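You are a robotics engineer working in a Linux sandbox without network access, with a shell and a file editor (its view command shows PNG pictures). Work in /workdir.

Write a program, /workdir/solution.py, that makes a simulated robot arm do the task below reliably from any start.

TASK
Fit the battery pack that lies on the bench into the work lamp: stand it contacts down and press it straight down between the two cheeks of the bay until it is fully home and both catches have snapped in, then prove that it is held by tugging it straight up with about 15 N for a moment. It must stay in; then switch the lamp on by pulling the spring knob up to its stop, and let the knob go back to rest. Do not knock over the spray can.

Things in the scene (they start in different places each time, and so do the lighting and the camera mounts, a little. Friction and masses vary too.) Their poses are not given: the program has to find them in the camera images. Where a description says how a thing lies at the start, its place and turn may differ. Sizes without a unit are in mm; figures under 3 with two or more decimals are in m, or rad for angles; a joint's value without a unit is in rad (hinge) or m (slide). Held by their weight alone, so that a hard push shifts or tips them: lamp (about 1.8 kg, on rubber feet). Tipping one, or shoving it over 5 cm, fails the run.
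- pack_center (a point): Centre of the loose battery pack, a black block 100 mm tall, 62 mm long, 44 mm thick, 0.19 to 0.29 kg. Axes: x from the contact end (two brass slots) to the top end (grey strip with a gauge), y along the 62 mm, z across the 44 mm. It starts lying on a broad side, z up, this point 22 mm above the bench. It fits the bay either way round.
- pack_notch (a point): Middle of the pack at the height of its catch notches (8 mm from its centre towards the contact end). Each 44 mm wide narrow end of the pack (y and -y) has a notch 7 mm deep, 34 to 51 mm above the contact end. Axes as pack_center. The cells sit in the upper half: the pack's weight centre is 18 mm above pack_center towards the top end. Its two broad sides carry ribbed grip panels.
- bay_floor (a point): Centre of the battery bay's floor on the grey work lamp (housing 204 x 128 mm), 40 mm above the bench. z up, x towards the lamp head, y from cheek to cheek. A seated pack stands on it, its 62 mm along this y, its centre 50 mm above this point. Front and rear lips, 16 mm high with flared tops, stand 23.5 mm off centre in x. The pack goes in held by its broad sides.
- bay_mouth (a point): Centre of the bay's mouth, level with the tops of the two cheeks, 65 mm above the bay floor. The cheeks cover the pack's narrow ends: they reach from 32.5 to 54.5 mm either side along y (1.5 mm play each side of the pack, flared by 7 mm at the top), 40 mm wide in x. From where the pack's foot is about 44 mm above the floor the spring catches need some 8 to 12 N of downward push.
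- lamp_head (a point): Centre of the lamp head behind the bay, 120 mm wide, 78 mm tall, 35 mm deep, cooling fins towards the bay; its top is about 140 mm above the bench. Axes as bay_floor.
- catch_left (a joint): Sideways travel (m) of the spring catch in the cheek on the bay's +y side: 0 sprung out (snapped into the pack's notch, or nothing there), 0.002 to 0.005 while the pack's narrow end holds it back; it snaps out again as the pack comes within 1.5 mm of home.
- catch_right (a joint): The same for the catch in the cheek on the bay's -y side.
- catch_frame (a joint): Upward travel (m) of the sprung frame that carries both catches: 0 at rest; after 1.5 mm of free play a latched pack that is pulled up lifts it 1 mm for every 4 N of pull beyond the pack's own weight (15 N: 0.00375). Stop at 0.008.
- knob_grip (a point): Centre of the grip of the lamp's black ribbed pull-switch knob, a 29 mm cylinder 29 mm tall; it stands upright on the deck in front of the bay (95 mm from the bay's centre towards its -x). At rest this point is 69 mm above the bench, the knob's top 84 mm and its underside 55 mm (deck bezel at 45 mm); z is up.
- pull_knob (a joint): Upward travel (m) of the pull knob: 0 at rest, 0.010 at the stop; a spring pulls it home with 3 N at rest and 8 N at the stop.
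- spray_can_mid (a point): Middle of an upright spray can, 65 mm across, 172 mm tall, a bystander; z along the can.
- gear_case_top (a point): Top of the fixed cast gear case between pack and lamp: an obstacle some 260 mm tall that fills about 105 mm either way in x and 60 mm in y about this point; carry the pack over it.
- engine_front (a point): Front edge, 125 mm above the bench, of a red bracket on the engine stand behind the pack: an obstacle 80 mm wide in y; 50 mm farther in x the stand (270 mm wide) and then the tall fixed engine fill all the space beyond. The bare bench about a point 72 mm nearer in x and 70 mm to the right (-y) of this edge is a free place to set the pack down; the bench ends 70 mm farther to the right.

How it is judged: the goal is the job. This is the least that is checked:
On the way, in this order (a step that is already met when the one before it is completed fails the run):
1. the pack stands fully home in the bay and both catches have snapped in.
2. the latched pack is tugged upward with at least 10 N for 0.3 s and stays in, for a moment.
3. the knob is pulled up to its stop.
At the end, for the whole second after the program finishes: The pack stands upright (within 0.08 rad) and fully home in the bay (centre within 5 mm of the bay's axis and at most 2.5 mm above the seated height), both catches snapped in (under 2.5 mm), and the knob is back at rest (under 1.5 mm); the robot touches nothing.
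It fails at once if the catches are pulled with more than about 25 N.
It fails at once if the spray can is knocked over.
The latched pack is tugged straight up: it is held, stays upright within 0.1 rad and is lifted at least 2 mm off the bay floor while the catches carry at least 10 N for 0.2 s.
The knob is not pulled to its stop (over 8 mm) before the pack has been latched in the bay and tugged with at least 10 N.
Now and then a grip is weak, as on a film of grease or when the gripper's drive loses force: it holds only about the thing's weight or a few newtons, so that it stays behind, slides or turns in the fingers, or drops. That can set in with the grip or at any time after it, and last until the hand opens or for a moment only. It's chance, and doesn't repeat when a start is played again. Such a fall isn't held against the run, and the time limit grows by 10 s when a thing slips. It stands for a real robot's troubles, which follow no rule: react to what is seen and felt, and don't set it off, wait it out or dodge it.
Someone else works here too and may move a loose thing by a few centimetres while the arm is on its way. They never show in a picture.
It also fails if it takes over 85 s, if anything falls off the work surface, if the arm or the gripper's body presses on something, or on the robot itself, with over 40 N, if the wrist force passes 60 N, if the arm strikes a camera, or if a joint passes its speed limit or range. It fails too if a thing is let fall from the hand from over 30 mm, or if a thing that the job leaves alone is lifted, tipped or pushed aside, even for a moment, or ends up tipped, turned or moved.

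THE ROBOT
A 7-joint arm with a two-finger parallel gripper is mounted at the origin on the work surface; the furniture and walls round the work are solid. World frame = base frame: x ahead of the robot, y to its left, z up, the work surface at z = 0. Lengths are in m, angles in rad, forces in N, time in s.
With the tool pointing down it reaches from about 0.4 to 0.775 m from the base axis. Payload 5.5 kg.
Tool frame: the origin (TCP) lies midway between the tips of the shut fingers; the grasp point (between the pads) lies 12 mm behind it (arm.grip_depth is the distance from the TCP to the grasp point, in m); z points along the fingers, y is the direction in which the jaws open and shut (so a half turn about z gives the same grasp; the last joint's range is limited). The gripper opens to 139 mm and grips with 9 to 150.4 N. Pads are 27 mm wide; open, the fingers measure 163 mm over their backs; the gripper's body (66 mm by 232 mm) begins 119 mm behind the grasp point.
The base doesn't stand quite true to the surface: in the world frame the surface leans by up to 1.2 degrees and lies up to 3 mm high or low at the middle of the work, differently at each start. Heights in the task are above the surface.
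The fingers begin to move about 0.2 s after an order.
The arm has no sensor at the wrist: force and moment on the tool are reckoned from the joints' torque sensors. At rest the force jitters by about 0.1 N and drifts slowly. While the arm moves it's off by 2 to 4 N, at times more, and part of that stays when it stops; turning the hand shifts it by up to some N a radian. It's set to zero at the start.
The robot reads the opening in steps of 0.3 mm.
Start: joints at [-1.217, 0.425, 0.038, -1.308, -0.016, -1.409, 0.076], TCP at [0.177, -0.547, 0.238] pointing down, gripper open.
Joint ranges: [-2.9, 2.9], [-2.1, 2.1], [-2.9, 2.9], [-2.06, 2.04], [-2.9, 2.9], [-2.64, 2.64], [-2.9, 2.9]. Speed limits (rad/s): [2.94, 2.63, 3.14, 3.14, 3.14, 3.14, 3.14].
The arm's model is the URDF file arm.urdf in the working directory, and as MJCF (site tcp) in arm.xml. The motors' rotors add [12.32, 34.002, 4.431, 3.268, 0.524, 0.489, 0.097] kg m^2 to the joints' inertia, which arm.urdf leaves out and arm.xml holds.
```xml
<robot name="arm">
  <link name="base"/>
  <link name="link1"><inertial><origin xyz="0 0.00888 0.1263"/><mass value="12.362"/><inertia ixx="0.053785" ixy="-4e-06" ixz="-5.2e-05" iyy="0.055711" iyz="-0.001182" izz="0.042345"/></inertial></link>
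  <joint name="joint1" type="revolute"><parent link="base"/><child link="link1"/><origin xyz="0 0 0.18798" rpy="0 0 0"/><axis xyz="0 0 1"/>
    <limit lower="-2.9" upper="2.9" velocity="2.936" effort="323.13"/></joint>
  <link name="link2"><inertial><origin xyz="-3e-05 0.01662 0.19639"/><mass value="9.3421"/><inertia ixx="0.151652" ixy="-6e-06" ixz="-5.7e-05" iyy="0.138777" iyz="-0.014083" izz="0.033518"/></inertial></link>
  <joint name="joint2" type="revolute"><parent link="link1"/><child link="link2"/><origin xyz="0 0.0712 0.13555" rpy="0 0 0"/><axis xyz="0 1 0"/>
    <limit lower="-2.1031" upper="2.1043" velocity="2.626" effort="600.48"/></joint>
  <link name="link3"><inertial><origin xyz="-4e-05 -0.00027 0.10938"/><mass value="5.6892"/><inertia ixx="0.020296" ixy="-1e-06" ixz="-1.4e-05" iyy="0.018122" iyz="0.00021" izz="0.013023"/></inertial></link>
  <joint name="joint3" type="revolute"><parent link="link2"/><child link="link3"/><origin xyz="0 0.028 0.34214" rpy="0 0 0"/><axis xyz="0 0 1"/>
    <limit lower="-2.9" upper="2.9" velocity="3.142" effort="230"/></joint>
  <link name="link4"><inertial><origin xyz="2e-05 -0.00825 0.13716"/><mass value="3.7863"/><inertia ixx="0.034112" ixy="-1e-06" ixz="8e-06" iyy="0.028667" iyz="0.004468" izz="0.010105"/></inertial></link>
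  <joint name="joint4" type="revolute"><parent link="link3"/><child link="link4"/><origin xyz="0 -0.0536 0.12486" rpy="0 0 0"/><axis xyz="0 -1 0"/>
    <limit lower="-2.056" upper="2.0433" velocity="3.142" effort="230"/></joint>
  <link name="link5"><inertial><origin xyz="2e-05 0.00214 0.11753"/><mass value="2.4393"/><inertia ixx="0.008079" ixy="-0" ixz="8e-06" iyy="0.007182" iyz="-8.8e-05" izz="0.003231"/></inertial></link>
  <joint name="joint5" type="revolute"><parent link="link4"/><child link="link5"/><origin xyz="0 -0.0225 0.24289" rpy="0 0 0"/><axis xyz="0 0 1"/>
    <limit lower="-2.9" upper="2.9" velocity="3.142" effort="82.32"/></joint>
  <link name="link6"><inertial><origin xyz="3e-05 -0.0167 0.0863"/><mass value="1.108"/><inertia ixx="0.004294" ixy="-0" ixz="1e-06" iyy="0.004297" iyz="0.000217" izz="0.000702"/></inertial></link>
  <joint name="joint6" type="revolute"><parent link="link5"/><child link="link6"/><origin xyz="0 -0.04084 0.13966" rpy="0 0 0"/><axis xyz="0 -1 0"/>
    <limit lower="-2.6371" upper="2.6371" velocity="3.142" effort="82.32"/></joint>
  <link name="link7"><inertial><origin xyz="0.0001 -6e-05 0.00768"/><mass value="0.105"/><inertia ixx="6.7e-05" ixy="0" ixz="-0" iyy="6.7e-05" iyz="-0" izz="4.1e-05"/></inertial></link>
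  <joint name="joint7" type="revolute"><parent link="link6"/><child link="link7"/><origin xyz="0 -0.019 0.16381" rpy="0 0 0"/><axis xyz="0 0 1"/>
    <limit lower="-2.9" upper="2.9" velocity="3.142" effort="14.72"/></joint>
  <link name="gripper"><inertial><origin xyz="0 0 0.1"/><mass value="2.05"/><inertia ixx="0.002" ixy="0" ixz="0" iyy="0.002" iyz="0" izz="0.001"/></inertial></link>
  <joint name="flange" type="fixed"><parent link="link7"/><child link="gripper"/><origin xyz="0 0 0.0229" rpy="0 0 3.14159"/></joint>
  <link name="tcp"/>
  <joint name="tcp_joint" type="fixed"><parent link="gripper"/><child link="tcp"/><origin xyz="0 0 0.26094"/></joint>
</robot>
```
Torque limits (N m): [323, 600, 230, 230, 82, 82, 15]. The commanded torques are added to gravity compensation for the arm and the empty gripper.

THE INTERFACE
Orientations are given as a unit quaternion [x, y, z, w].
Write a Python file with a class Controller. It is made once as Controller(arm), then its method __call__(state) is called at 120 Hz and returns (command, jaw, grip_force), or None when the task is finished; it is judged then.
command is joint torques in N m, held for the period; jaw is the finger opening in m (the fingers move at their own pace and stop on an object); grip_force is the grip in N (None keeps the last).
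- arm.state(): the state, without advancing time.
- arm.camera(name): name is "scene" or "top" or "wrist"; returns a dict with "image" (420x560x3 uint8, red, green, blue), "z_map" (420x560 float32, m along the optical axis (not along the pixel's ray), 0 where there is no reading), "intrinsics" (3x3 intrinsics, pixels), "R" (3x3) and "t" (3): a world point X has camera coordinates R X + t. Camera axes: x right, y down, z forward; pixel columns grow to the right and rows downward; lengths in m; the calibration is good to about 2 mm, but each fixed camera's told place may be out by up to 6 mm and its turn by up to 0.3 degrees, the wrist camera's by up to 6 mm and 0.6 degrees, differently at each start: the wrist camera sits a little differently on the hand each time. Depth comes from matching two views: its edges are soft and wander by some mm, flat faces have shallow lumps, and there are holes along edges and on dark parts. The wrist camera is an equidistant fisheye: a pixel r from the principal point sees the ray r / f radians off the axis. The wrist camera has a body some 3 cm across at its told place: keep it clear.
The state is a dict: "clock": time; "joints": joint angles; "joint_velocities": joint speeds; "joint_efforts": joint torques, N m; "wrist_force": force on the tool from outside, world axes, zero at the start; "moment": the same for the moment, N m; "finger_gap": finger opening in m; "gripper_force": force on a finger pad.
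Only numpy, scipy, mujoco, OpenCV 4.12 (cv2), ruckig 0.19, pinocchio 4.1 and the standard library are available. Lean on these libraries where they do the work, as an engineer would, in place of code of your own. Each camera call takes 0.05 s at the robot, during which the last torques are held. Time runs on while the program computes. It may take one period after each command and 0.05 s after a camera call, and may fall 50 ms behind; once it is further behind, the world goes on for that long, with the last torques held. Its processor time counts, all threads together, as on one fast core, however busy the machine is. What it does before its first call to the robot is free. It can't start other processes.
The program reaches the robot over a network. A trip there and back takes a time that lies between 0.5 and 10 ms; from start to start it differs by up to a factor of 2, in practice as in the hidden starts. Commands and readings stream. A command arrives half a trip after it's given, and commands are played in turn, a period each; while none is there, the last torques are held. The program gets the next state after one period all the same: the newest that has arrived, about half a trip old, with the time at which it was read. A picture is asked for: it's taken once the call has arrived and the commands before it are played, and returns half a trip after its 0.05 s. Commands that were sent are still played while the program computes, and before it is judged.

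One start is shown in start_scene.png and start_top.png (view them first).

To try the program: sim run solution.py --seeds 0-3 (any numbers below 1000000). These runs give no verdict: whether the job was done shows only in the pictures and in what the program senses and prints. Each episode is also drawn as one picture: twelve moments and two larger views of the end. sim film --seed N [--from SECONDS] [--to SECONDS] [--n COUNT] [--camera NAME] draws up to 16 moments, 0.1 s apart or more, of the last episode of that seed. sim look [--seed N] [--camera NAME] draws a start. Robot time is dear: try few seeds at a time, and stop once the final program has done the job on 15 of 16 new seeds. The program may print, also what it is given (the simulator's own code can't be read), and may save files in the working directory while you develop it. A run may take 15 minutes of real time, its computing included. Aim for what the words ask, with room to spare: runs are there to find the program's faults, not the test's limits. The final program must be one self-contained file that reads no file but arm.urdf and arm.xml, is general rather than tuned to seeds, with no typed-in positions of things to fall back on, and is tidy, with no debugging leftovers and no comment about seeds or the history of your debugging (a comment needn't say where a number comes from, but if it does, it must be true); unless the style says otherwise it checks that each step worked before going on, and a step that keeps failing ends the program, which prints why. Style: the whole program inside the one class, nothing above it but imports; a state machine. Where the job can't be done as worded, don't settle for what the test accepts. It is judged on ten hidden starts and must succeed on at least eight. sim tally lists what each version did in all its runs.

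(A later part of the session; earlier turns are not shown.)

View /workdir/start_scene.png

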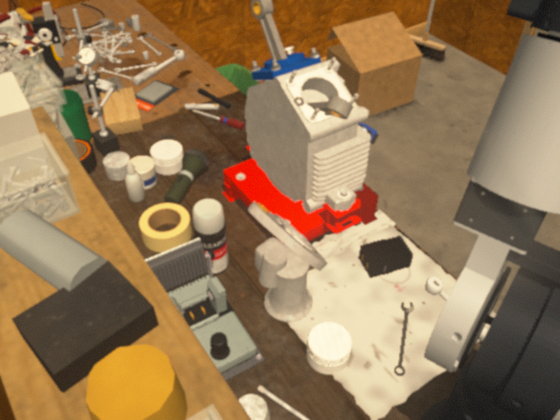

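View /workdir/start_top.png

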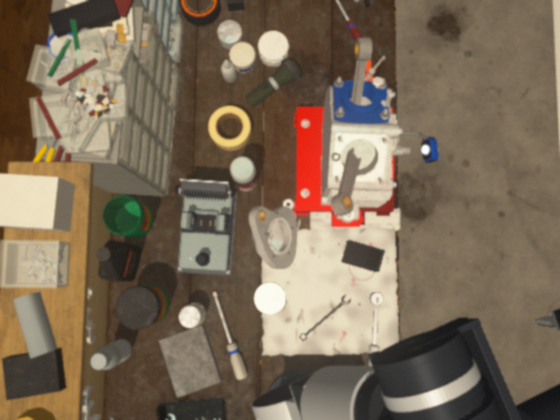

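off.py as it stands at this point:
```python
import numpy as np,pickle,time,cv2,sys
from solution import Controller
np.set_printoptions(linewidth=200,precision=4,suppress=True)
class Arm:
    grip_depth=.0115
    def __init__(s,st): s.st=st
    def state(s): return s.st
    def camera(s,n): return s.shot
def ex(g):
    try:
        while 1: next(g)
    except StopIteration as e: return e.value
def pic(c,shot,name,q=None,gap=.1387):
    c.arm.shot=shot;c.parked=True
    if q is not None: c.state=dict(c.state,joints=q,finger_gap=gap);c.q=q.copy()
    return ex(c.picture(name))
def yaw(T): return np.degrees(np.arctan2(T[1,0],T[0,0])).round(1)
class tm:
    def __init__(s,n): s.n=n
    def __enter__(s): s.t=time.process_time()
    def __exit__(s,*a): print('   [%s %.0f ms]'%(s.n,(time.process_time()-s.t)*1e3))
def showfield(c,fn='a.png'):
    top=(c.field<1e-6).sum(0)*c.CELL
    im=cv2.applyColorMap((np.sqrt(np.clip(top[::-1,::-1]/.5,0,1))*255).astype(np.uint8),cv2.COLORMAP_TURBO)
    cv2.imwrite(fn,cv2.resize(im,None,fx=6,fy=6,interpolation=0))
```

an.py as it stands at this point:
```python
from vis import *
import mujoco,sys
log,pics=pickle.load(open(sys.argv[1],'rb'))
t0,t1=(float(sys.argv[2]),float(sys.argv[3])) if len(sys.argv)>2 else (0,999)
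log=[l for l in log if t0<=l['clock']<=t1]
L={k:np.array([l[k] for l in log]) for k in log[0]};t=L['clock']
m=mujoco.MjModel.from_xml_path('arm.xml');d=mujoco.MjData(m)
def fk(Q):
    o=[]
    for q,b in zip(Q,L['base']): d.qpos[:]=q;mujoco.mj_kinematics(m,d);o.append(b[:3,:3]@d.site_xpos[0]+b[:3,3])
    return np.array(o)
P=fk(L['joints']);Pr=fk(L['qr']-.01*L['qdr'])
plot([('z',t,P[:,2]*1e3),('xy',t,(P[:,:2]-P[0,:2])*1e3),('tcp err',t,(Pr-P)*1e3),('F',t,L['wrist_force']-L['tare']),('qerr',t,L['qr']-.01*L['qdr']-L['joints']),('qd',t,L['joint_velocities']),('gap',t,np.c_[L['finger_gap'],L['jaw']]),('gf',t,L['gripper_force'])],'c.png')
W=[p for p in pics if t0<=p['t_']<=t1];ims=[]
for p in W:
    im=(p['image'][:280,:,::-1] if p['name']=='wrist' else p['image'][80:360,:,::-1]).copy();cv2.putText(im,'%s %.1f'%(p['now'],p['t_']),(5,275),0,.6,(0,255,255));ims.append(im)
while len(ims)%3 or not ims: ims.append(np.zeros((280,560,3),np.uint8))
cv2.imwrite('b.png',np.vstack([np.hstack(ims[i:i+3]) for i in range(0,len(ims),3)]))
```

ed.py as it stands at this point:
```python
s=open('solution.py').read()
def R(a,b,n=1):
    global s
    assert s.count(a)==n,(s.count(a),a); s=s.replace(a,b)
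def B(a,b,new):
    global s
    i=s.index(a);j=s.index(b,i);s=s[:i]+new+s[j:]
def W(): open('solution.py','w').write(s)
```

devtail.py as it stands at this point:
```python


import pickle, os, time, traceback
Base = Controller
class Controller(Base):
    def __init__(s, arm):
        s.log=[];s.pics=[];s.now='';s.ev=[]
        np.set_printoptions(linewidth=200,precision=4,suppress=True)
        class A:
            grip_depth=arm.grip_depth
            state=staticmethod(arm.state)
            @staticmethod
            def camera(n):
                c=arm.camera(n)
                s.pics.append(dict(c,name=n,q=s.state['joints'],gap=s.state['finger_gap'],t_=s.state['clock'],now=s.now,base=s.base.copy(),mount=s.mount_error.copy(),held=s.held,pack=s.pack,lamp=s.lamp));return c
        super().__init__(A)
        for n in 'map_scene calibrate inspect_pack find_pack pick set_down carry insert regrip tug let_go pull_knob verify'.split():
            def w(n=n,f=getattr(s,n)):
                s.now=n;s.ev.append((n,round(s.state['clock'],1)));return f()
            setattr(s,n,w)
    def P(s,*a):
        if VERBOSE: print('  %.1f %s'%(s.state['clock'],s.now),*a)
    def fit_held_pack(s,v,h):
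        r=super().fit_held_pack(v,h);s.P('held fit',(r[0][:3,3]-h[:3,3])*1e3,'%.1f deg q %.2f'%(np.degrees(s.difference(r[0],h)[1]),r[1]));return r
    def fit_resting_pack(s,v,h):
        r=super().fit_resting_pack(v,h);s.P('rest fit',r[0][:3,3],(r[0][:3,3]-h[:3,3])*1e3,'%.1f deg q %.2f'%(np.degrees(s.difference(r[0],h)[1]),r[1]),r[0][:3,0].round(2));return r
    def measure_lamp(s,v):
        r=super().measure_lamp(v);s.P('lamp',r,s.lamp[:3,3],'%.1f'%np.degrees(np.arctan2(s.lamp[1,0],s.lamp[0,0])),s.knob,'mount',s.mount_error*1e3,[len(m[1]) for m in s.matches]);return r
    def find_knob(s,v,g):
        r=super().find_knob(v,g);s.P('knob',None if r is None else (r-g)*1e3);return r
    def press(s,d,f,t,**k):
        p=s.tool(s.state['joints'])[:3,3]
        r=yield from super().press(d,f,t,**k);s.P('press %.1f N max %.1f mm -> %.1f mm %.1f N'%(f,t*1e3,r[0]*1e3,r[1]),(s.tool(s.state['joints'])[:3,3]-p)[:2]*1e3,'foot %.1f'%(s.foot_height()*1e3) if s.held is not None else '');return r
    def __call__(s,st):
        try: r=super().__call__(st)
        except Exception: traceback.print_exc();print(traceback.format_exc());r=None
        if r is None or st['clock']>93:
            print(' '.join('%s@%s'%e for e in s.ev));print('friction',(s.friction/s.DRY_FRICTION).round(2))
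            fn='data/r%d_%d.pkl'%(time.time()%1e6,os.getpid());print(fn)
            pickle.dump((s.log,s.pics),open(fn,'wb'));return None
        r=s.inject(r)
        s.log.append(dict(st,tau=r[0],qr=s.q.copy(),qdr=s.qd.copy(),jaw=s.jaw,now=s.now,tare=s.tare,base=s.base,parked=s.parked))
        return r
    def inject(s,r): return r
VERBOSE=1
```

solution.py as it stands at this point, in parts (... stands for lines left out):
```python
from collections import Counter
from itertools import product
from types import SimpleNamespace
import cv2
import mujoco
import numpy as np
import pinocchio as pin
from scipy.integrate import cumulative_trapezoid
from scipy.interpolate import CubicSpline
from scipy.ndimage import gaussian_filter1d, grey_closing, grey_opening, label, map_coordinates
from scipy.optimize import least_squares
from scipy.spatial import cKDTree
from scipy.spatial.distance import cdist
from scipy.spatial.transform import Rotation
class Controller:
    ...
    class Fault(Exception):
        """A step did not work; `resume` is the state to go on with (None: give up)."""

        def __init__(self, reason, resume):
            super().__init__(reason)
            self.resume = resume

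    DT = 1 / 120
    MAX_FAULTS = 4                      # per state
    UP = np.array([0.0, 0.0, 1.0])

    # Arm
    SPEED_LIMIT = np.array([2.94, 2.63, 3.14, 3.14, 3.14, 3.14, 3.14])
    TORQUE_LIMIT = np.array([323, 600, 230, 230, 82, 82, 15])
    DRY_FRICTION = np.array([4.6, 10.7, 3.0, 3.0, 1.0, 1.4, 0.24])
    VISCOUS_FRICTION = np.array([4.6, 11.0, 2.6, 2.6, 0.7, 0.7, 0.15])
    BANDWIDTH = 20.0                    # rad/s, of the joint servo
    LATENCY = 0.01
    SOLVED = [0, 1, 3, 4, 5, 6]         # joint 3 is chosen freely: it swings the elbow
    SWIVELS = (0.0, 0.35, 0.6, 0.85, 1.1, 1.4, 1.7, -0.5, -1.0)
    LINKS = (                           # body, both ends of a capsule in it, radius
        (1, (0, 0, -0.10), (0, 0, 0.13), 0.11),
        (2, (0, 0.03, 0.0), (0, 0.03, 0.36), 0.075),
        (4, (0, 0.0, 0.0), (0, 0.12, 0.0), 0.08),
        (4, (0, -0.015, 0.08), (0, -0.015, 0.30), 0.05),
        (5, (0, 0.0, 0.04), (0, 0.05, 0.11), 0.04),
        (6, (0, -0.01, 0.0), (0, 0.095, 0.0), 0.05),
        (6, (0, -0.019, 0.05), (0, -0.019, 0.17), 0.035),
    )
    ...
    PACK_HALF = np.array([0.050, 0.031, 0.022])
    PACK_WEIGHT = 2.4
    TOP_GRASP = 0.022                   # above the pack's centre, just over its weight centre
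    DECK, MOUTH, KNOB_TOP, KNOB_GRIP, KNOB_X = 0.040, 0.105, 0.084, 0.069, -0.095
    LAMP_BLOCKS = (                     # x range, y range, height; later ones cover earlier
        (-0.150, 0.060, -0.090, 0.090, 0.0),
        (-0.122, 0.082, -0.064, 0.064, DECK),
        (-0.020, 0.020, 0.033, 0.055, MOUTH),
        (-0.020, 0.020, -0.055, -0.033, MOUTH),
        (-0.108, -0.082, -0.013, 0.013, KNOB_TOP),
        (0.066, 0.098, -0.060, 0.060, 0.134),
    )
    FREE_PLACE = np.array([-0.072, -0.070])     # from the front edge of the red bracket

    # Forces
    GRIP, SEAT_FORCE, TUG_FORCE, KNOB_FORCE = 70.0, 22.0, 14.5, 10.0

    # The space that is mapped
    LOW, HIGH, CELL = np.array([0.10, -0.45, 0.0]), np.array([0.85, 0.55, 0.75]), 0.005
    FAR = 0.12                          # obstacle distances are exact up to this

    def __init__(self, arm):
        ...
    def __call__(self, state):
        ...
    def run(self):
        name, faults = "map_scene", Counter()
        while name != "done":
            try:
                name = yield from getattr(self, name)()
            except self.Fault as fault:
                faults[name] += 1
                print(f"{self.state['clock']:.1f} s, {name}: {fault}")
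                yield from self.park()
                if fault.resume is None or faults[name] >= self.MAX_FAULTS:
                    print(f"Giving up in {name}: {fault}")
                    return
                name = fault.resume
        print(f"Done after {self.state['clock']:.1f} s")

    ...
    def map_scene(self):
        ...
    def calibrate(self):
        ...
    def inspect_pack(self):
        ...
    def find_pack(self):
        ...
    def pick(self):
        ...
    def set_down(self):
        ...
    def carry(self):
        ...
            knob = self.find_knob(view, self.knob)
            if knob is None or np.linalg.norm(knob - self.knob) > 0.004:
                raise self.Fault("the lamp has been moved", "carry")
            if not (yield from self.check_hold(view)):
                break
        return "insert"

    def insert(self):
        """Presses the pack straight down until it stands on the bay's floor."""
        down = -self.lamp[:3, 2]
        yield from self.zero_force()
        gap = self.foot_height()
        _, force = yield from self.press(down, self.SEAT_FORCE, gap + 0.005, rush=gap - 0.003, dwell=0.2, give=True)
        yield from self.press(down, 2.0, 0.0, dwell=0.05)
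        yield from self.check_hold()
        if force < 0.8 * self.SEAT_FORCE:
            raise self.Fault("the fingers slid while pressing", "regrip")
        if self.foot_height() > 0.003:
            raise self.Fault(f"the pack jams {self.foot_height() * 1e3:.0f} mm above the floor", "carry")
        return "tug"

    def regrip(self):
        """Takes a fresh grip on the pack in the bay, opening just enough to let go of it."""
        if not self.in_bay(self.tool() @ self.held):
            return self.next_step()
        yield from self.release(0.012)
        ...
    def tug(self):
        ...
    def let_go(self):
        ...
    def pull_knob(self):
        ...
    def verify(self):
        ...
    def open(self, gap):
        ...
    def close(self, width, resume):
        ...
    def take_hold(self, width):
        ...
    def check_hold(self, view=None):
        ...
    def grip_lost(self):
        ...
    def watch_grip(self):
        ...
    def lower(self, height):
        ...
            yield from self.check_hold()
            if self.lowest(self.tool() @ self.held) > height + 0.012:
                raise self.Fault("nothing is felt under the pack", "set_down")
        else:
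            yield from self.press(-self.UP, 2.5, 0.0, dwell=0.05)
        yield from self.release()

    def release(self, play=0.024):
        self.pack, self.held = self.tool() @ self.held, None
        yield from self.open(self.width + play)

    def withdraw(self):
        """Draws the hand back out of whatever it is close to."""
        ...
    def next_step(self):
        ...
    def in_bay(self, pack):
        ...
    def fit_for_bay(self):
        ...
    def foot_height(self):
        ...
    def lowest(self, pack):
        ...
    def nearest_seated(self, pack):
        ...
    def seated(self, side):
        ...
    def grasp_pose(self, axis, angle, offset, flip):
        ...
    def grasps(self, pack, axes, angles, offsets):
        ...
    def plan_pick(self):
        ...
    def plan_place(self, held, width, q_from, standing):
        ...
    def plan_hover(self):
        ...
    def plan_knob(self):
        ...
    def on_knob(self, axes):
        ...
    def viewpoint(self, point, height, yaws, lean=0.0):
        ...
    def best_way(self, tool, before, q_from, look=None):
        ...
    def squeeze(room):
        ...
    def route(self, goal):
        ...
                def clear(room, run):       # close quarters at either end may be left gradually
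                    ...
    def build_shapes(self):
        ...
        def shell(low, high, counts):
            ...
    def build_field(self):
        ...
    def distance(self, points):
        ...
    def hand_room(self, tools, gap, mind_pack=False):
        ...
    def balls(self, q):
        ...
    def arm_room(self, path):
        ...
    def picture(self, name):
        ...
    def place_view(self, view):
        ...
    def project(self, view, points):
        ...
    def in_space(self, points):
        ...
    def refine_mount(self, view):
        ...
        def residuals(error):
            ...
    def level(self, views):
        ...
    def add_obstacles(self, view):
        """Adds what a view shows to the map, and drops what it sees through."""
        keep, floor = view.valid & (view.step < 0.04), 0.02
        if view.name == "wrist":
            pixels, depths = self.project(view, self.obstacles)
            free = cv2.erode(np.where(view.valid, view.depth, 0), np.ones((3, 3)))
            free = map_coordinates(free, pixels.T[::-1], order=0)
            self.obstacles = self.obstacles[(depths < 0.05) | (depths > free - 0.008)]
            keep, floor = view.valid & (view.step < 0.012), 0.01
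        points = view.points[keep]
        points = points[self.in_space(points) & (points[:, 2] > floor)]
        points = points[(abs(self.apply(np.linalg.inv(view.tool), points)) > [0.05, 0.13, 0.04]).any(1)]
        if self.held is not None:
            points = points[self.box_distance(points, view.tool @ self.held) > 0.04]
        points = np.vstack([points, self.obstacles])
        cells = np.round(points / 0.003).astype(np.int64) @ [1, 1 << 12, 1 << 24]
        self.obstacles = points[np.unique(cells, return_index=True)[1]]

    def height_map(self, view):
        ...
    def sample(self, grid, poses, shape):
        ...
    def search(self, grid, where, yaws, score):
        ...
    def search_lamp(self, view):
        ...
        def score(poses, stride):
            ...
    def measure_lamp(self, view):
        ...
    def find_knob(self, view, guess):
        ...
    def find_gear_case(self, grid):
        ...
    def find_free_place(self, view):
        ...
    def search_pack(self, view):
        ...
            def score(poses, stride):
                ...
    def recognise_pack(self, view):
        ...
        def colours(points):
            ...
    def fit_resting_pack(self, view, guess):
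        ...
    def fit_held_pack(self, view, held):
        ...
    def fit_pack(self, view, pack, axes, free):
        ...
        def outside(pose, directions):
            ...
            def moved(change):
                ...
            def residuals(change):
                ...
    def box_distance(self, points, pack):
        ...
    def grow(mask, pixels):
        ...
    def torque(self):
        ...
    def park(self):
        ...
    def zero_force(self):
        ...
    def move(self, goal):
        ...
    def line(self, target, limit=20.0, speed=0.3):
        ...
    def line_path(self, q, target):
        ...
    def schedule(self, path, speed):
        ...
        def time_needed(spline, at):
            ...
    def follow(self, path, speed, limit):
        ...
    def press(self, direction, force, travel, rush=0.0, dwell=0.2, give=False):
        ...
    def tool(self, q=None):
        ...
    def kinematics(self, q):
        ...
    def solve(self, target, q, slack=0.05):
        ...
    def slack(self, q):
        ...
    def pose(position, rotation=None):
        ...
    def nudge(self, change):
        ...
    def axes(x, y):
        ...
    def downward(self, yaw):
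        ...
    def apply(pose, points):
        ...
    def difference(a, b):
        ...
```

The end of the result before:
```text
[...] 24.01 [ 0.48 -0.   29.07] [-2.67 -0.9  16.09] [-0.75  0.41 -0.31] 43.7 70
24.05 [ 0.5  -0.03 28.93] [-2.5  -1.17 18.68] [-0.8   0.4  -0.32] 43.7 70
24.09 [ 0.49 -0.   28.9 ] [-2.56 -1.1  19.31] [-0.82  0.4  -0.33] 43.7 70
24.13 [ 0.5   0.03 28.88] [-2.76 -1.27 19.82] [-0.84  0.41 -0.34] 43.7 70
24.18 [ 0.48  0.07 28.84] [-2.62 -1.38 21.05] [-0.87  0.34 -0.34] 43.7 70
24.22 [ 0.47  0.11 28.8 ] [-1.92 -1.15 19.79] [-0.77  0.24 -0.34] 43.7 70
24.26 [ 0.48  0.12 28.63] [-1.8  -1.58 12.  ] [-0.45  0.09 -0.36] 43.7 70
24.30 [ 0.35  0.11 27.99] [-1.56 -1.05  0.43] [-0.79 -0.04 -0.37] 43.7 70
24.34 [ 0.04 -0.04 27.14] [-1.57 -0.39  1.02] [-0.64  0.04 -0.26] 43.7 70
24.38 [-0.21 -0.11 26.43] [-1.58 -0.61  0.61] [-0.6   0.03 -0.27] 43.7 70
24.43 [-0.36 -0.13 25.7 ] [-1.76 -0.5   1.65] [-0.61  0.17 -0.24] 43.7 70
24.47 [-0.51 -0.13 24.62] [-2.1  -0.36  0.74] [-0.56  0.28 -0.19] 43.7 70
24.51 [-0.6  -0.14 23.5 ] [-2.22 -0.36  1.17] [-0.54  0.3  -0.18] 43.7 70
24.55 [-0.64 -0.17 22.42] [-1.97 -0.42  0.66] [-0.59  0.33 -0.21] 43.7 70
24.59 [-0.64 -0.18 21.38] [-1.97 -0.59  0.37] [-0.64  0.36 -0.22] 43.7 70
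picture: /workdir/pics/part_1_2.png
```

```bash
cd /workdir; cat > exp.py <<'E'
VERBOSE=0
Dev=Controller
class Controller(Dev):
    def insert(s):
        top=s.tool();foot=(top@s.held@[-.05,0,0,1])[:3]
        for speed,roll,pitch in ((.004,0,0),(.015,0,0),(.03,0,0),(.004,1,0),(.015,1,0),(.03,1,0),(.004,0,1),(.015,0,1),(.015,1,1),(.015,.5,0),(.015,-1,0),(.015,1.5,1.5)):
            R=pin.exp3(s.lamp[:3,:3]@np.radians([roll,pitch,0]))
            T=s.pose(foot-.038*s.UP,R)@s.pose(-foot)@top
            yield from s.line(T,30,.08);yield from s.zero_force();s.parked=False;F=[];raw=[]
            while s.foot_height()>.032 and s.force[2]-s.tare[2]<42:
                v=speed if s.foot_height()<.040 else max(speed,.015)
                s.qd=np.zeros(7);s.qd[s.SOLVED]=np.linalg.solve(s.kinematics(s.q)[1][:,s.SOLVED],[0,0,-v,0,0,0]);s.q=s.q+s.qd*s.DT;F.append(s.force-s.tare);raw.append(s.state['wrist_force'][2]-s.tare[2]);yield
            s.qd=np.zeros(7);print(speed,roll,pitch,'peak',np.abs(F).max(0).round(1),'raw %.1f foot %.1f'%(max(raw),s.foot_height()*1e3))
            yield from s.line(T,30,.08)
        return 'done'
E
cat solution.py devtail.py exp.py > dev2.py; sim run dev2.py --seeds 2-3 | cut -c1-200
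cat >> off.py <<'E'
def replay(fn,upto):
    log,pics=pickle.load(open(fn,'rb'));c=Controller(Arm(log[0]));c.arm.shot=pics[0];ex(c.map_scene());V=[]
    for i in (1,2):
        p=pics[i];v=pic(c,p,'wrist',p['q'],p['gap']);V.append(v);c.refine_mount(v)
    c.level(V)
    for v in V: c.add_obstacles(v)
    c.free_place=c.find_free_place(V[1]);c.recognise_pack(V[1]);c.build_field()
    p=pics[upto];c.mount_error=p['mount'];c.held=p['held'];c.pack=p['pack'];c.lamp=p['lamp'];v=pic(c,p,p['name'],p['q'],p['gap']);c.jaw=p['gap'];c.width=p['gap']
    return c,v,log,pics
E
cat > t8.py <<'E'
from off import *
c,v,log,pics=replay('data/r219559_1737.pkl',-1);c.jaw=0;c.width=.062
print(c.mount_error,c.q,c.held,c.tool())
p=c.plan_place(c.held,c.width,c.q,True);print(p,c.tool(p.q_before));print(c.hand_room([c.tool(),c.tool(p.q_before)],.062,True),c.arm_room([c.q,p.q_before]))
for u in np.linspace(0,1,9): q=c.q+u*(p.q_before-c.q);print(c.tool(q)[:3,3],c.tool(q)[:3,2],c.hand_room([c.pose([0,0,h])@c.tool(q) for h in (0,.05,.1)],.062,True),c.arm_room([q]))
showfield(c)
E
python t8.py; python an.py data/r219559_1737.pkl
```

View /workdir/b.png

View /workdir/c.png

```text
seed 2: ran (50.38 s, 3.08 s of it while the program computed)
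  peaks (forces smoothed over 0.04 s; joint_speed as a share of its limit): {'wrist_N': 19.81, 'joint_speed': 0.7}; upsets: ['pack was moved 19 mm at 4.3 s']
  printed:
    5.5 s, pick: the pack has been moved
    0.004 0 0 peak [ 1.4  2.3 23. ] raw 23.6 foot 32.0
    0.015 0 0 peak [ 1.5  1.8 25. ] raw 27.3 foot 31.9
    0.03 0 0 peak [ 3.   1.  27.1] raw 31.2 foot 31.8
    0.004 1 0 peak [ 1.4  0.7 17.2] raw 17.6 foot 32.0
    0.015 1 0 peak [ 1.3  1.  17.6] raw 18.6 foot 32.0
    0.03 1 0 peak [ 1.7  1.4 19. ] raw 21.8 foot 32.0
    0.004 0 1 peak [ 1.5  1.5 20.3] raw 21.1 foot 32.0
    0.015 0 1 peak [ 1.2  0.9 20.9] raw 22.6 foot 32.0
    0.015 1 1 peak [ 1.3  1.  17.6] raw 19.1 foot 32.0
    0.015 0.5 0 peak [ 1.2  0.7 19.1] raw 20.6 foot 31.9
    0.015 -1 0 peak [ 1.4  1.  17.9] raw 19.3 foot 32.0
    0.015 1.5 1.5 peak [ 2.1  2.2 13.8] raw 14.5 foot 32.0
    Done after 49.0 s
    map_scene@0.0 calibrate@0.0 pick@3.2 inspect_pack@5.5 pick@6.5 set_down@10.0 inspect_pack@14.1 pick@16.8 carry@20.3 insert@23.4
    friction [1.19 1.3  0.95 1.42 1.06 1.21 1.14]
    data/r219828_1865.pkl
seed 3: ran (48.23 s, 2.35 s of it while the program computed)
  peaks (forces smoothed over 0.04 s; joint_speed as a share of its limit): {'wrist_N': 19.37, 'joint_speed': 0.7}; upsets: ['pack was moved 25 mm at 1.1 s']
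  printed:
    0.004 0 0 peak [ 1.4  1.7 22.3] raw 22.8 foot 32.0
    0.015 0 0 peak [ 1.7  2.  23.9] raw 25.5 foot 31.9
    0.03 0 0 peak [ 2.9  2.6 24.4] raw 29.8 foot 31.8
    0.004 1 0 peak [ 1.3  0.6 17.5] raw 18.0 foot 32.0
    0.015 1 0 peak [ 1.7  1.6 17.1] raw 18.3 foot 32.0
    0.03 1 0 peak [ 1.3  2.2 18.6] raw 21.6 foot 32.0
    0.004 0 1 peak [ 1.5  2.2 20.9] raw 21.6 foot 32.0
    0.015 0 1 peak [ 1.2  1.9 20.3] raw 22.3 foot 32.0
    0.015 1 1 peak [ 1.3  1.7 14.5] raw 16.0 foot 32.0
    0.015 0.5 0 peak [ 1.3  2.2 20.9] raw 22.8 foot 31.9
    0.015 -1 0 peak [ 1.1  1.1 17.9] raw 19.5 foot 32.0
    0.015 1.5 1.5 peak [ 0.9  2.1 13.6] raw 15.0 foot 32.0
    Done after 46.8 s
    map_scene@0.0 calibrate@0.0 pick@3.1 set_down@7.3 inspect_pack@12.2 pick@14.8 carry@18.2 insert@21.3
    friction [1.18 1.31 0.96 1.5  1.   1.03 1.13]
    data/r219823_1866.pkl
seed 2 drawn, picture: /workdir/pics/film_14_2.png
seed 3 drawn, picture: /workdir/pics/film_14_3.png
2 run
[ 0.0005  0.0017 -0.0019  0.0017  0.002   0.006 ] [-1.2795  0.8628  0.     -1.7087  0.8184 -1.3931 -2.6592] [[-0.5012  0.      0.8653  0.0112]
 [ 0.      1.     -0.      0.    ]
 [-0.8653  0.     -0.5012  0.0178]
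 [ 0.      0.      0.      1.    ]] [[ 0.3228  0.7633  0.5596  0.3805]
 [ 0.3817 -0.646   0.661  -0.2136]
 [ 0.8661  0.0002 -0.4999  0.0475]
 [ 0.      0.      0.      1.    ]]
Traceback (most recent call last):
  File "/workdir/t8.py", line 4, in <module>
    p=c.plan_place(c.held,c.width,c.q,True);print(p,c.tool(p.q_before));print(c.hand_room([c.tool(),c.tool(p.q_before)],.062,True),c.arm_room([c.q,p.q_before]))
                                                           ^^^^^^^^^^
AttributeError: 'NoneType' object has no attribute 'q_before'
```

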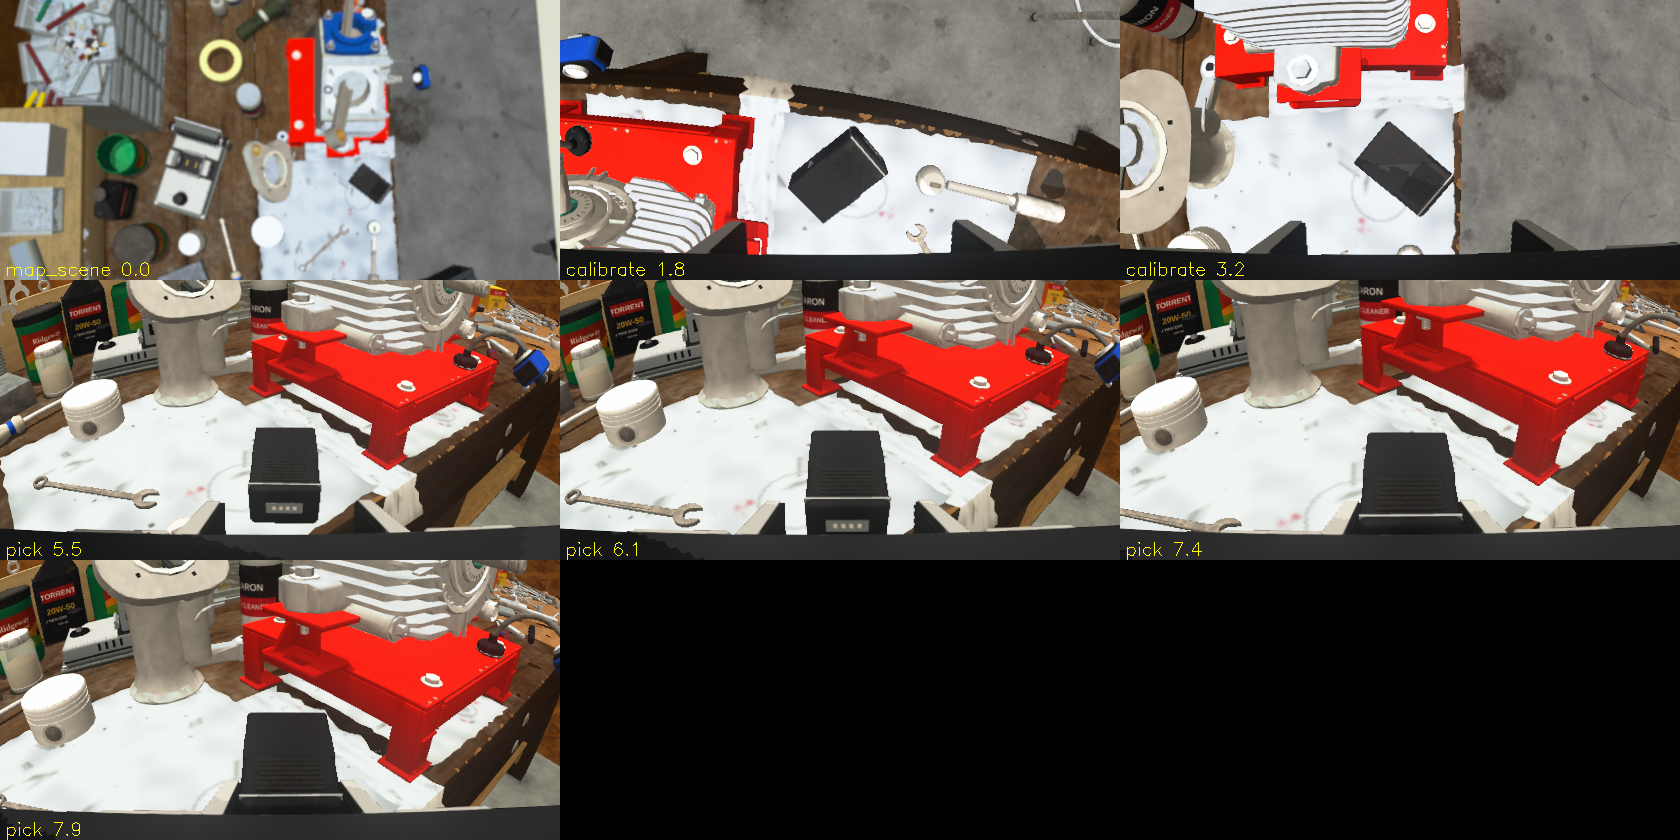

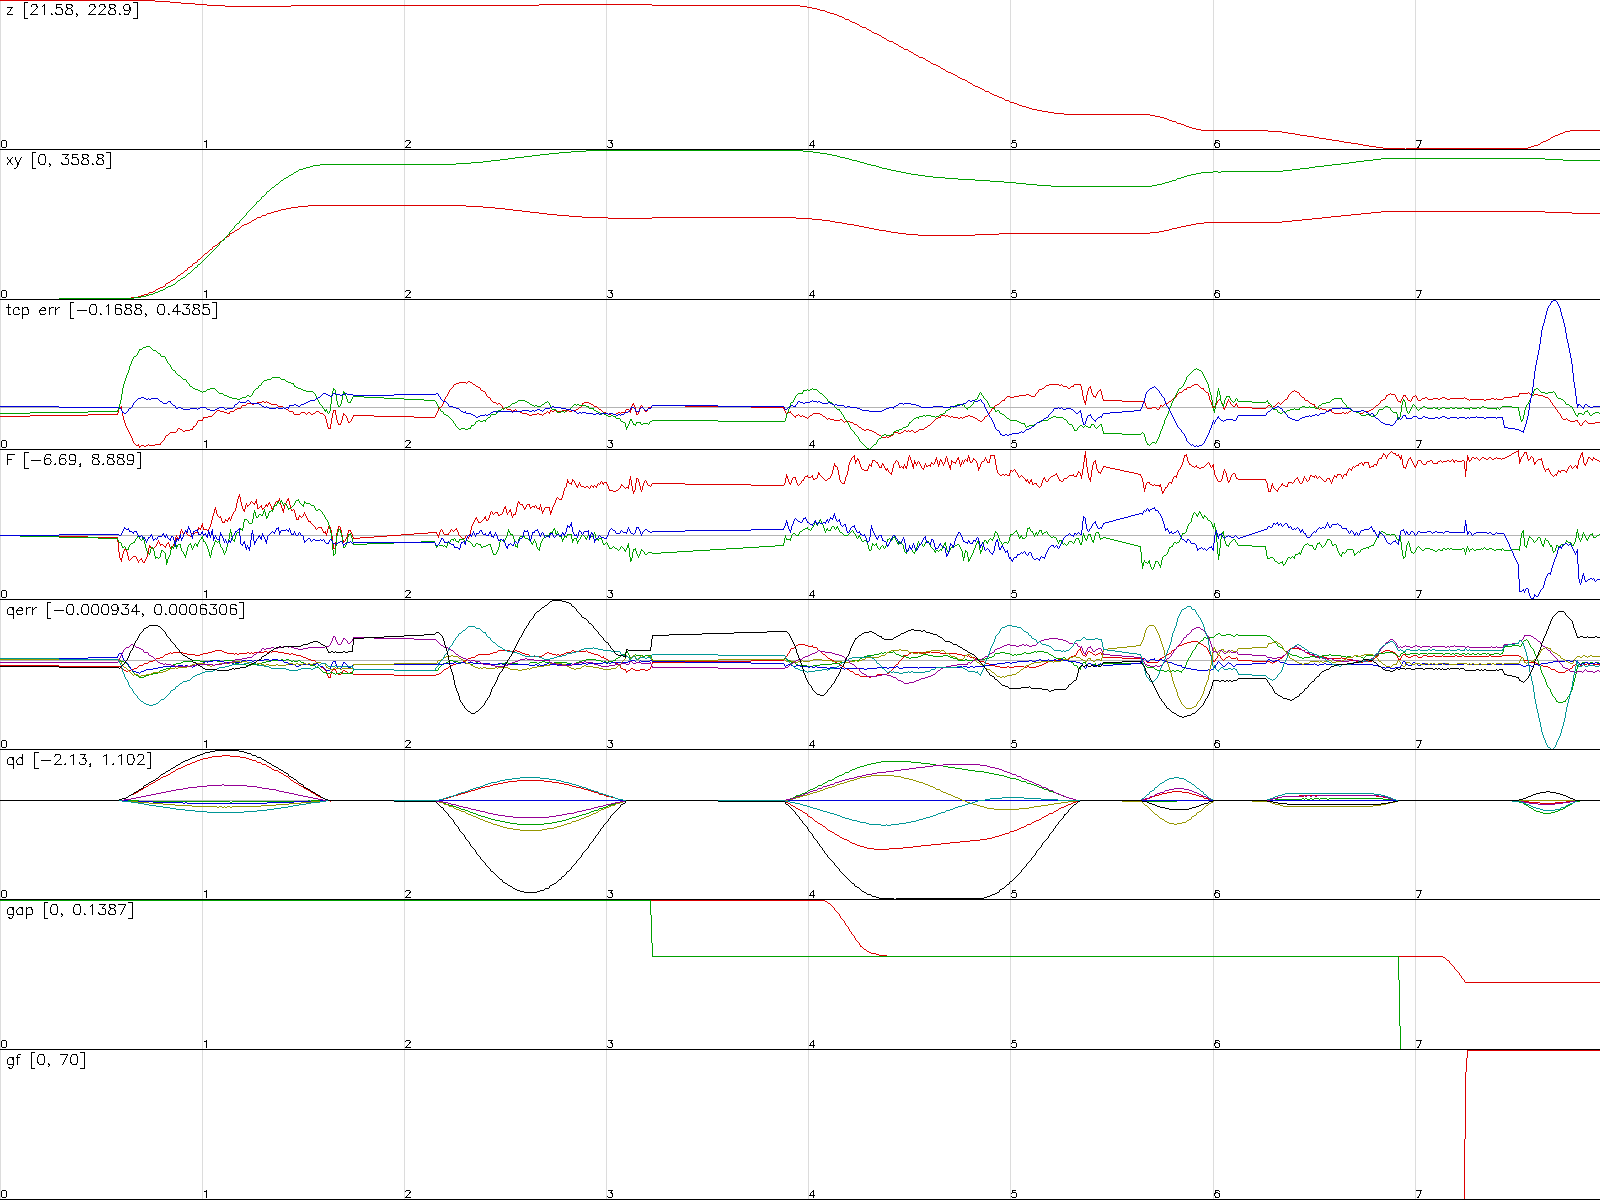

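```bash
cd /workdir; cat > t8.py <<'E'
from off import *
c,v,log,pics=replay('data/r219559_1737.pkl',-1);showfield(c);O=c.obstacles;print(c.free_place);print(O[(abs(O[:,0]-.39)<.07)&(abs(O[:,1]+.25)<.14)])
E
python t8.py | head -70
```

View /workdir/a.png

```text
[ 0.4002 -0.1763]
[[ 0.337  -0.2589  0.2564]
 [ 0.3376 -0.2576  0.2556]
 [ 0.337  -0.2558  0.2558]
 [ 0.3374 -0.2588  0.2575]
 [ 0.3381 -0.2584  0.2581]
 [ 0.3373 -0.2564  0.258 ]
 [ 0.3374 -0.2602  0.2597]
 [ 0.3381 -0.2598  0.2603]
 [ 0.3373 -0.2567  0.2615]
 [ 0.3385 -0.2588  0.2608]
 [ 0.3765 -0.2579  0.2617]
 [ 0.3789 -0.2577  0.2618]
 [ 0.3373 -0.2564  0.26  ]
 [ 0.3377 -0.2557  0.2601]
 [ 0.3374 -0.2608  0.2627]
 [ 0.3375 -0.2613  0.2625]
 [ 0.3386 -0.2595  0.2639]
 [ 0.3758 -0.2574  0.2634]
 [ 0.3789 -0.2576  0.2638]
 [ 0.3387 -0.2613  0.2658]
 [ 0.3385 -0.2593  0.2657]
 [ 0.3789 -0.2574  0.266 ]
 [ 0.3796 -0.257   0.2684]
 [ 0.3384 -0.2627  0.2688]
 [ 0.3386 -0.2625  0.2696]
 [ 0.3792 -0.2568  0.2691]
 [ 0.3803 -0.2579  0.2692]
 [ 0.3386 -0.2634  0.272 ]
 [ 0.3795 -0.2568  0.2723]
 [ 0.3805 -0.2576  0.2717]
 [ 0.3791 -0.2566  0.2747]
 [ 0.3803 -0.2569  0.275 ]
 [ 0.3796 -0.2564  0.2766]
 [ 0.3807 -0.2574  0.2784]
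 [ 0.3811 -0.2572  0.2817]]
```

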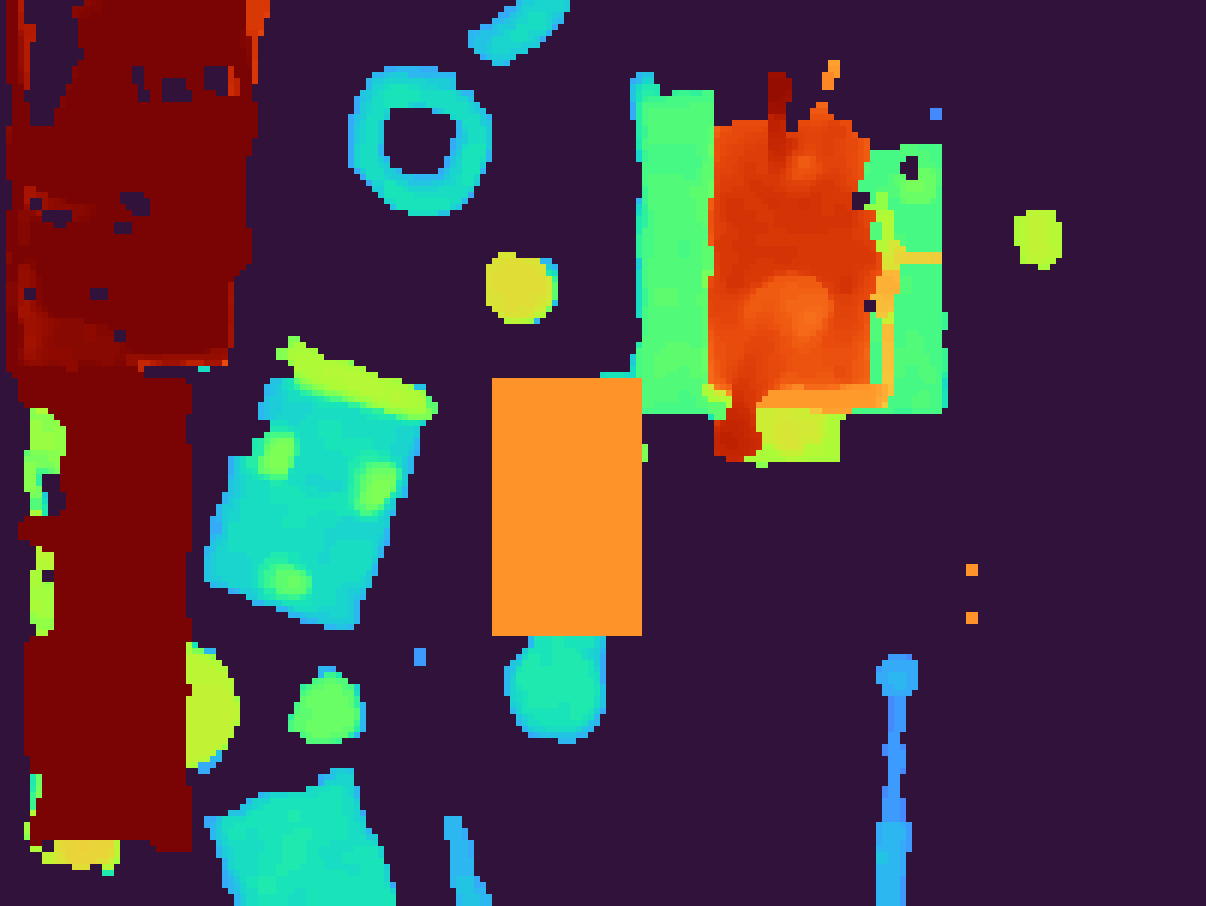

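```bash
cd /workdir; python - <<'E'
from ed import *
R("""        points = points[(abs(self.apply(np.linalg.inv(view.tool), points)) > [0.05, 0.13, 0.04]).any(1)]
""","""        from_hand = abs(self.apply(np.linalg.inv(view.tool), points) - [0, 0, -0.11])
        points = points[(from_hand > [0.055, 0.13, 0.15]).any(1)]
""")
B("    def insert(self)","        yield from self.press(down, 2.0",'''    def insert(self):
        """Presses the pack straight down until it stands on the bay's floor."""
        down = -self.lamp[:3, 2]
        yield from self.zero_force()
        if self.foot_height() > 0.033:
            # Held dead level, the foot hooks on both catches' noses at once and needs about 23 N
            # to pass; a degree of lean lets them give way in turn.
            yield from self.lean(np.radians([1.0, 1.0, 0.0]))
            gap = self.foot_height() - 0.03
            yield from self.press(down, self.PUSH_LIMIT, gap, rush=gap, dwell=0.05, give=True)
            yield from self.lean(np.radians([-1.0, -1.0, 0.0]))
        gap = self.foot_height()
        _, force = yield from self.press(down, self.SEAT_FORCE, gap + 0.005, rush=gap - 0.003, dwell=0.2, give=True)
''')
R("GRIP, SEAT_FORCE, TUG_FORCE, KNOB_FORCE = 70.0, 22.0, 14.5, 10.0","GRIP, PUSH_LIMIT, SEAT_FORCE, TUG_FORCE, KNOB_FORCE = 70.0, 28.0, 20.0, 14.5, 10.0")
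R("    def release(",'''    def lean(self, turn):
        """Turns the held pack about its foot by a rotation vector in the lamp's frame."""
        foot = self.apply(self.tool() @ self.held, self.PACK_HALF * [-1, 0, 0])
        yield from self.line(self.pose(foot, pin.exp3(self.lamp[:3, :3] @ turn)) @ self.pose(-foot) @ self.tool(), np.inf)

    def release(''')
R("    MAX_FAULTS = 4                      # per state","    MAX_FAULTS, MAX_VISITS = 4, 9       # per state")
B('        name, faults = "map_scene"','        print(f"Done','''        name, faults, visits = "map_scene", Counter(), Counter()
        while name != "done":
            visits[name] += 1
            if visits[name] > self.MAX_VISITS:
                print(f"Giving up: the job keeps coming back to {name}")
                return
            try:
                name = yield from getattr(self, name)()
            except self.Fault as fault:
                faults[name] += 1
                print(f"{self.state['clock']:.1f} s, {name}: {fault}")
                yield from self.park()
                if fault.resume is None or faults[name] >= self.MAX_FAULTS:
                    print(f"Giving up in {name}: {fault}")
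                    return
                name = fault.resume
''')
W()
E
sed -i 's/^VERBOSE=1/VERBOSE=0/' devtail.py
sed -i "s/if VERBOSE: print('  %.1f %s'%(s.state\['clock'\],s.now),\*a)/s.txt.append('  %.1f %s '%(s.state['clock'],s.now)+' '.join(map(str,a)))/; s/s.log=\[\];/s.txt=[];s.log=[];/; s/pickle.dump((s.log,s.pics),open(fn,'wb'));/pickle.dump((s.log,s.pics),open(fn,'wb'));open(fn[:-3]+'txt','w').write('\\\\n'.join(s.txt));/" devtail.py
cat solution.py devtail.py > dev.py; sim run dev.py --seeds 2-4,6-10
```

```text
seed 2: ran (29.43 s, 3.33 s of it while the program computed)
  peaks (forces smoothed over 0.04 s; joint_speed as a share of its limit): {'wrist_N': 9.44, 'joint_speed': 0.7}; upsets: ['pack was moved 19 mm at 4.1 s']
  printed:
    5.2 s, pick: the pack has been moved
    The pack slipped by 24 mm and 88 degrees
    The pack slipped by 35 mm and 4 degrees
    27.7 s, pick: nothing is felt under the pack
    27.7 s, set_down: no way to set the pack down
    Giving up in set_down: no way to set the pack down
    map_scene@0.0 calibrate@0.0 pick@3.3 inspect_pack@5.2 pick@6.3 set_down@9.8 inspect_pack@14.0 pick@16.8 set_down@27.7
    friction [1.15 1.15 0.98 1.1  1.03 1.17 1.11]
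    data/r219967_1966.pkl
seed 3: ran (40.51 s, 3.13 s of it while the program computed)
  peaks (forces smoothed over 0.04 s; joint_speed as a share of its limit): {'wrist_N': 18.95, 'joint_speed': 0.7}; upsets: ['pack was moved 25 mm at 1.3 s']
  printed:
    Tug: 14.2 N, 5.1 mm up
    Knob: 10.4 N at 10.1 mm
    Done after 38.8 s
    map_scene@0.0 calibrate@0.0 pick@3.3 set_down@7.5 inspect_pack@12.2 pick@14.9 carry@18.3 insert@21.5 tug@27.3 let_go@30.0 pull_knob@31.0 verify@38.1
    friction [1.15 1.22 0.94 1.14 1.06 1.14 1.14]
    data/r219975_1970.pkl
seed 4: stopped at 85.00 s: out of time (85.0 s, 4.9 s of it while the program computed)
  peaks (forces smoothed over 0.04 s; joint_speed as a share of its limit): {'wrist_N': 22.14, 'joint_speed': 0.7}
  printed:
    The pack slipped by 3 mm and 4 degrees
    Tug: 14.3 N, 4.8 mm up
    Knob: 9.4 N at 10.1 mm
    38.8 s, verify: the pack is not seen home in the bay
    Tug: 14.2 N, 5.0 mm up
    Knob: 10.3 N at 10.1 mm
    55.2 s, verify: the pack is not seen home in the bay
    Tug: 14.2 N, 4.7 mm up
    Knob: 10.0 N at 10.1 mm
    71.9 s, verify: the pack is not seen home in the bay
    Tug: 14.2 N, 4.8 mm up
    The pack slipped by 3 mm and 4 degrees
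seed 6: ran (43.09 s, 3.48 s of it while the program computed)
  peaks (forces smoothed over 0.04 s; joint_speed as a share of its limit): {'wrist_N': 17.72, 'joint_speed': 0.7}
  printed:
    Tug: 14.2 N, 5.1 mm up
    The pack slipped by 3 mm and 4 degrees
    Knob: 9.1 N at 9.3 mm
    Done after 41.2 s
    map_scene@0.0 calibrate@0.0 pick@3.4 set_down@7.8 inspect_pack@13.1 pick@15.3 carry@18.8 insert@22.7 tug@29.2 let_go@32.3 pull_knob@33.3 verify@40.5
    friction [1.11 1.22 0.92 1.13 1.13 1.14 1.17]
    data/r219993_1967.pkl
seed 7: ran (41.17 s, 2.57 s of it while the program computed)
  peaks (forces smoothed over 0.04 s; joint_speed as a share of its limit): {'wrist_N': 18.53, 'joint_speed': 0.69}
  printed:
    The pack slipped by 4 mm and 2 degrees
    The pack slipped by 3 mm and 3 degrees
    Tug: 14.3 N, 4.8 mm up
    Knob: 9.7 N at 10.1 mm
    Done after 39.6 s
    map_scene@0.0 calibrate@0.0 pick@2.9 set_down@7.5 inspect_pack@13.2 pick@15.3 carry@18.8 insert@22.6 tug@28.5 let_go@31.4 pull_knob@32.4 verify@38.9
    friction [1.17 1.21 0.97 1.13 1.21 1.19 1.19]
    data/r220078_2006.pkl
seed 8: ran (21.44 s, 4.24 s of it while the program computed)
  peaks (forces smoothed over 0.04 s; joint_speed as a share of its limit): {'wrist_N': 12.82, 'joint_speed': 0.7}; upsets: ['pack was moved 16 mm at 4.2 s']
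  printed:
    5.2 s, pick: the pack has been moved
    17.4 s, pick: the pack cannot be reached where it lies
    18.6 s, pick: the pack cannot be reached where it lies
    19.6 s, pick: the pack cannot be reached where it lies
    Giving up in pick: the pack cannot be reached where it lies
    map_scene@0.0 calibrate@0.0 pick@3.3 inspect_pack@5.2 pick@6.3 set_down@9.7 inspect_pack@14.3 pick@17.4 inspect_pack@17.4 pick@18.6 inspect_pack@18.6 pick@19.6
    friction [1.14 1.15 0.98 1.07 1.05 1.17 1.05]
    data/r220038_2014.pkl
seed 9: ran (61.68 s, 3.92 s of it while the program computed)
  peaks (forces smoothed over 0.04 s; joint_speed as a share of its limit): {'wrist_N': 22.59, 'joint_speed': 0.7}; upsets: ['pack was moved 22 mm at 4.0 s']
  printed:
    5.1 s, pick: the pack has been moved
    Tug: 14.2 N, 4.6 mm up
    Knob: 9.1 N at 9.8 mm
    42.8 s, verify: the pack is not seen home in the bay
    Tug: 14.3 N, 4.8 mm up
    Knob: 9.3 N at 10.3 mm
    Done after 60.1 s
    map_scene@0.0 calibrate@0.0 pick@3.3 inspect_pack@5.1 pick@6.1 set_down@9.5 inspect_pack@14.7 pick@17.6 carry@21.4 insert@25.4 tug@31.1 let_go@33.8 pull_knob@34.8 verify@42.0 inspect_pack@42.8 pick@43.7 insert@47.0 tug@48.0 let_go@51.1 pull_knob@52.1 verify@59.4
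    friction [1.15 1.26 0.85 1.1  0.97 1.32 1.09]
    data/r220145_2022.pkl
seed 10: ran (28.57 s, 4.72 s of it while the program computed)
  peaks (forces smoothed over 0.04 s; joint_speed as a share of its limit): {'wrist_N': 18.57, 'joint_speed': 0.7}
  printed:
    The pack slipped by 63 mm and 14 degrees
    The pack slipped by 57 mm and 67 degrees
    12.0 s, pick: the pack slipped as it was lifted
    24.3 s, pick: the pack cannot be reached where it lies
    25.4 s, pick: the pack cannot be reached where it lies
    26.7 s, pick: the pack cannot be reached where it lies
    Giving up in pick: the pack cannot be reached where it lies
    map_scene@0.0 calibrate@0.0 pick@3.4 inspect_pack@12.0 pick@14.0 set_down@17.8 inspect_pack@22.0 pick@24.3 inspect_pack@24.3 pick@25.4 inspect_pack@25.4 pick@26.7
    friction [1.08 1.16 1.   1.12 0.97 1.22 1.04]
    data/r220121_2034.pkl
seed 2 drawn, picture: /workdir/pics/film_22_2.png
seed 3 drawn, picture: /workdir/pics/film_22_3.png
seed 4 drawn, picture: /workdir/pics/film_22_4.png
seed 6 drawn, picture: /workdir/pics/film_22_6.png
seed 7 drawn, picture: /workdir/pics/film_22_7.png
seed 8 drawn, picture: /workdir/pics/film_22_8.png
seed 9 drawn, picture: /workdir/pics/film_22_9.png
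seed 10 drawn, picture: /workdir/pics/film_22_10.png
8 run
```

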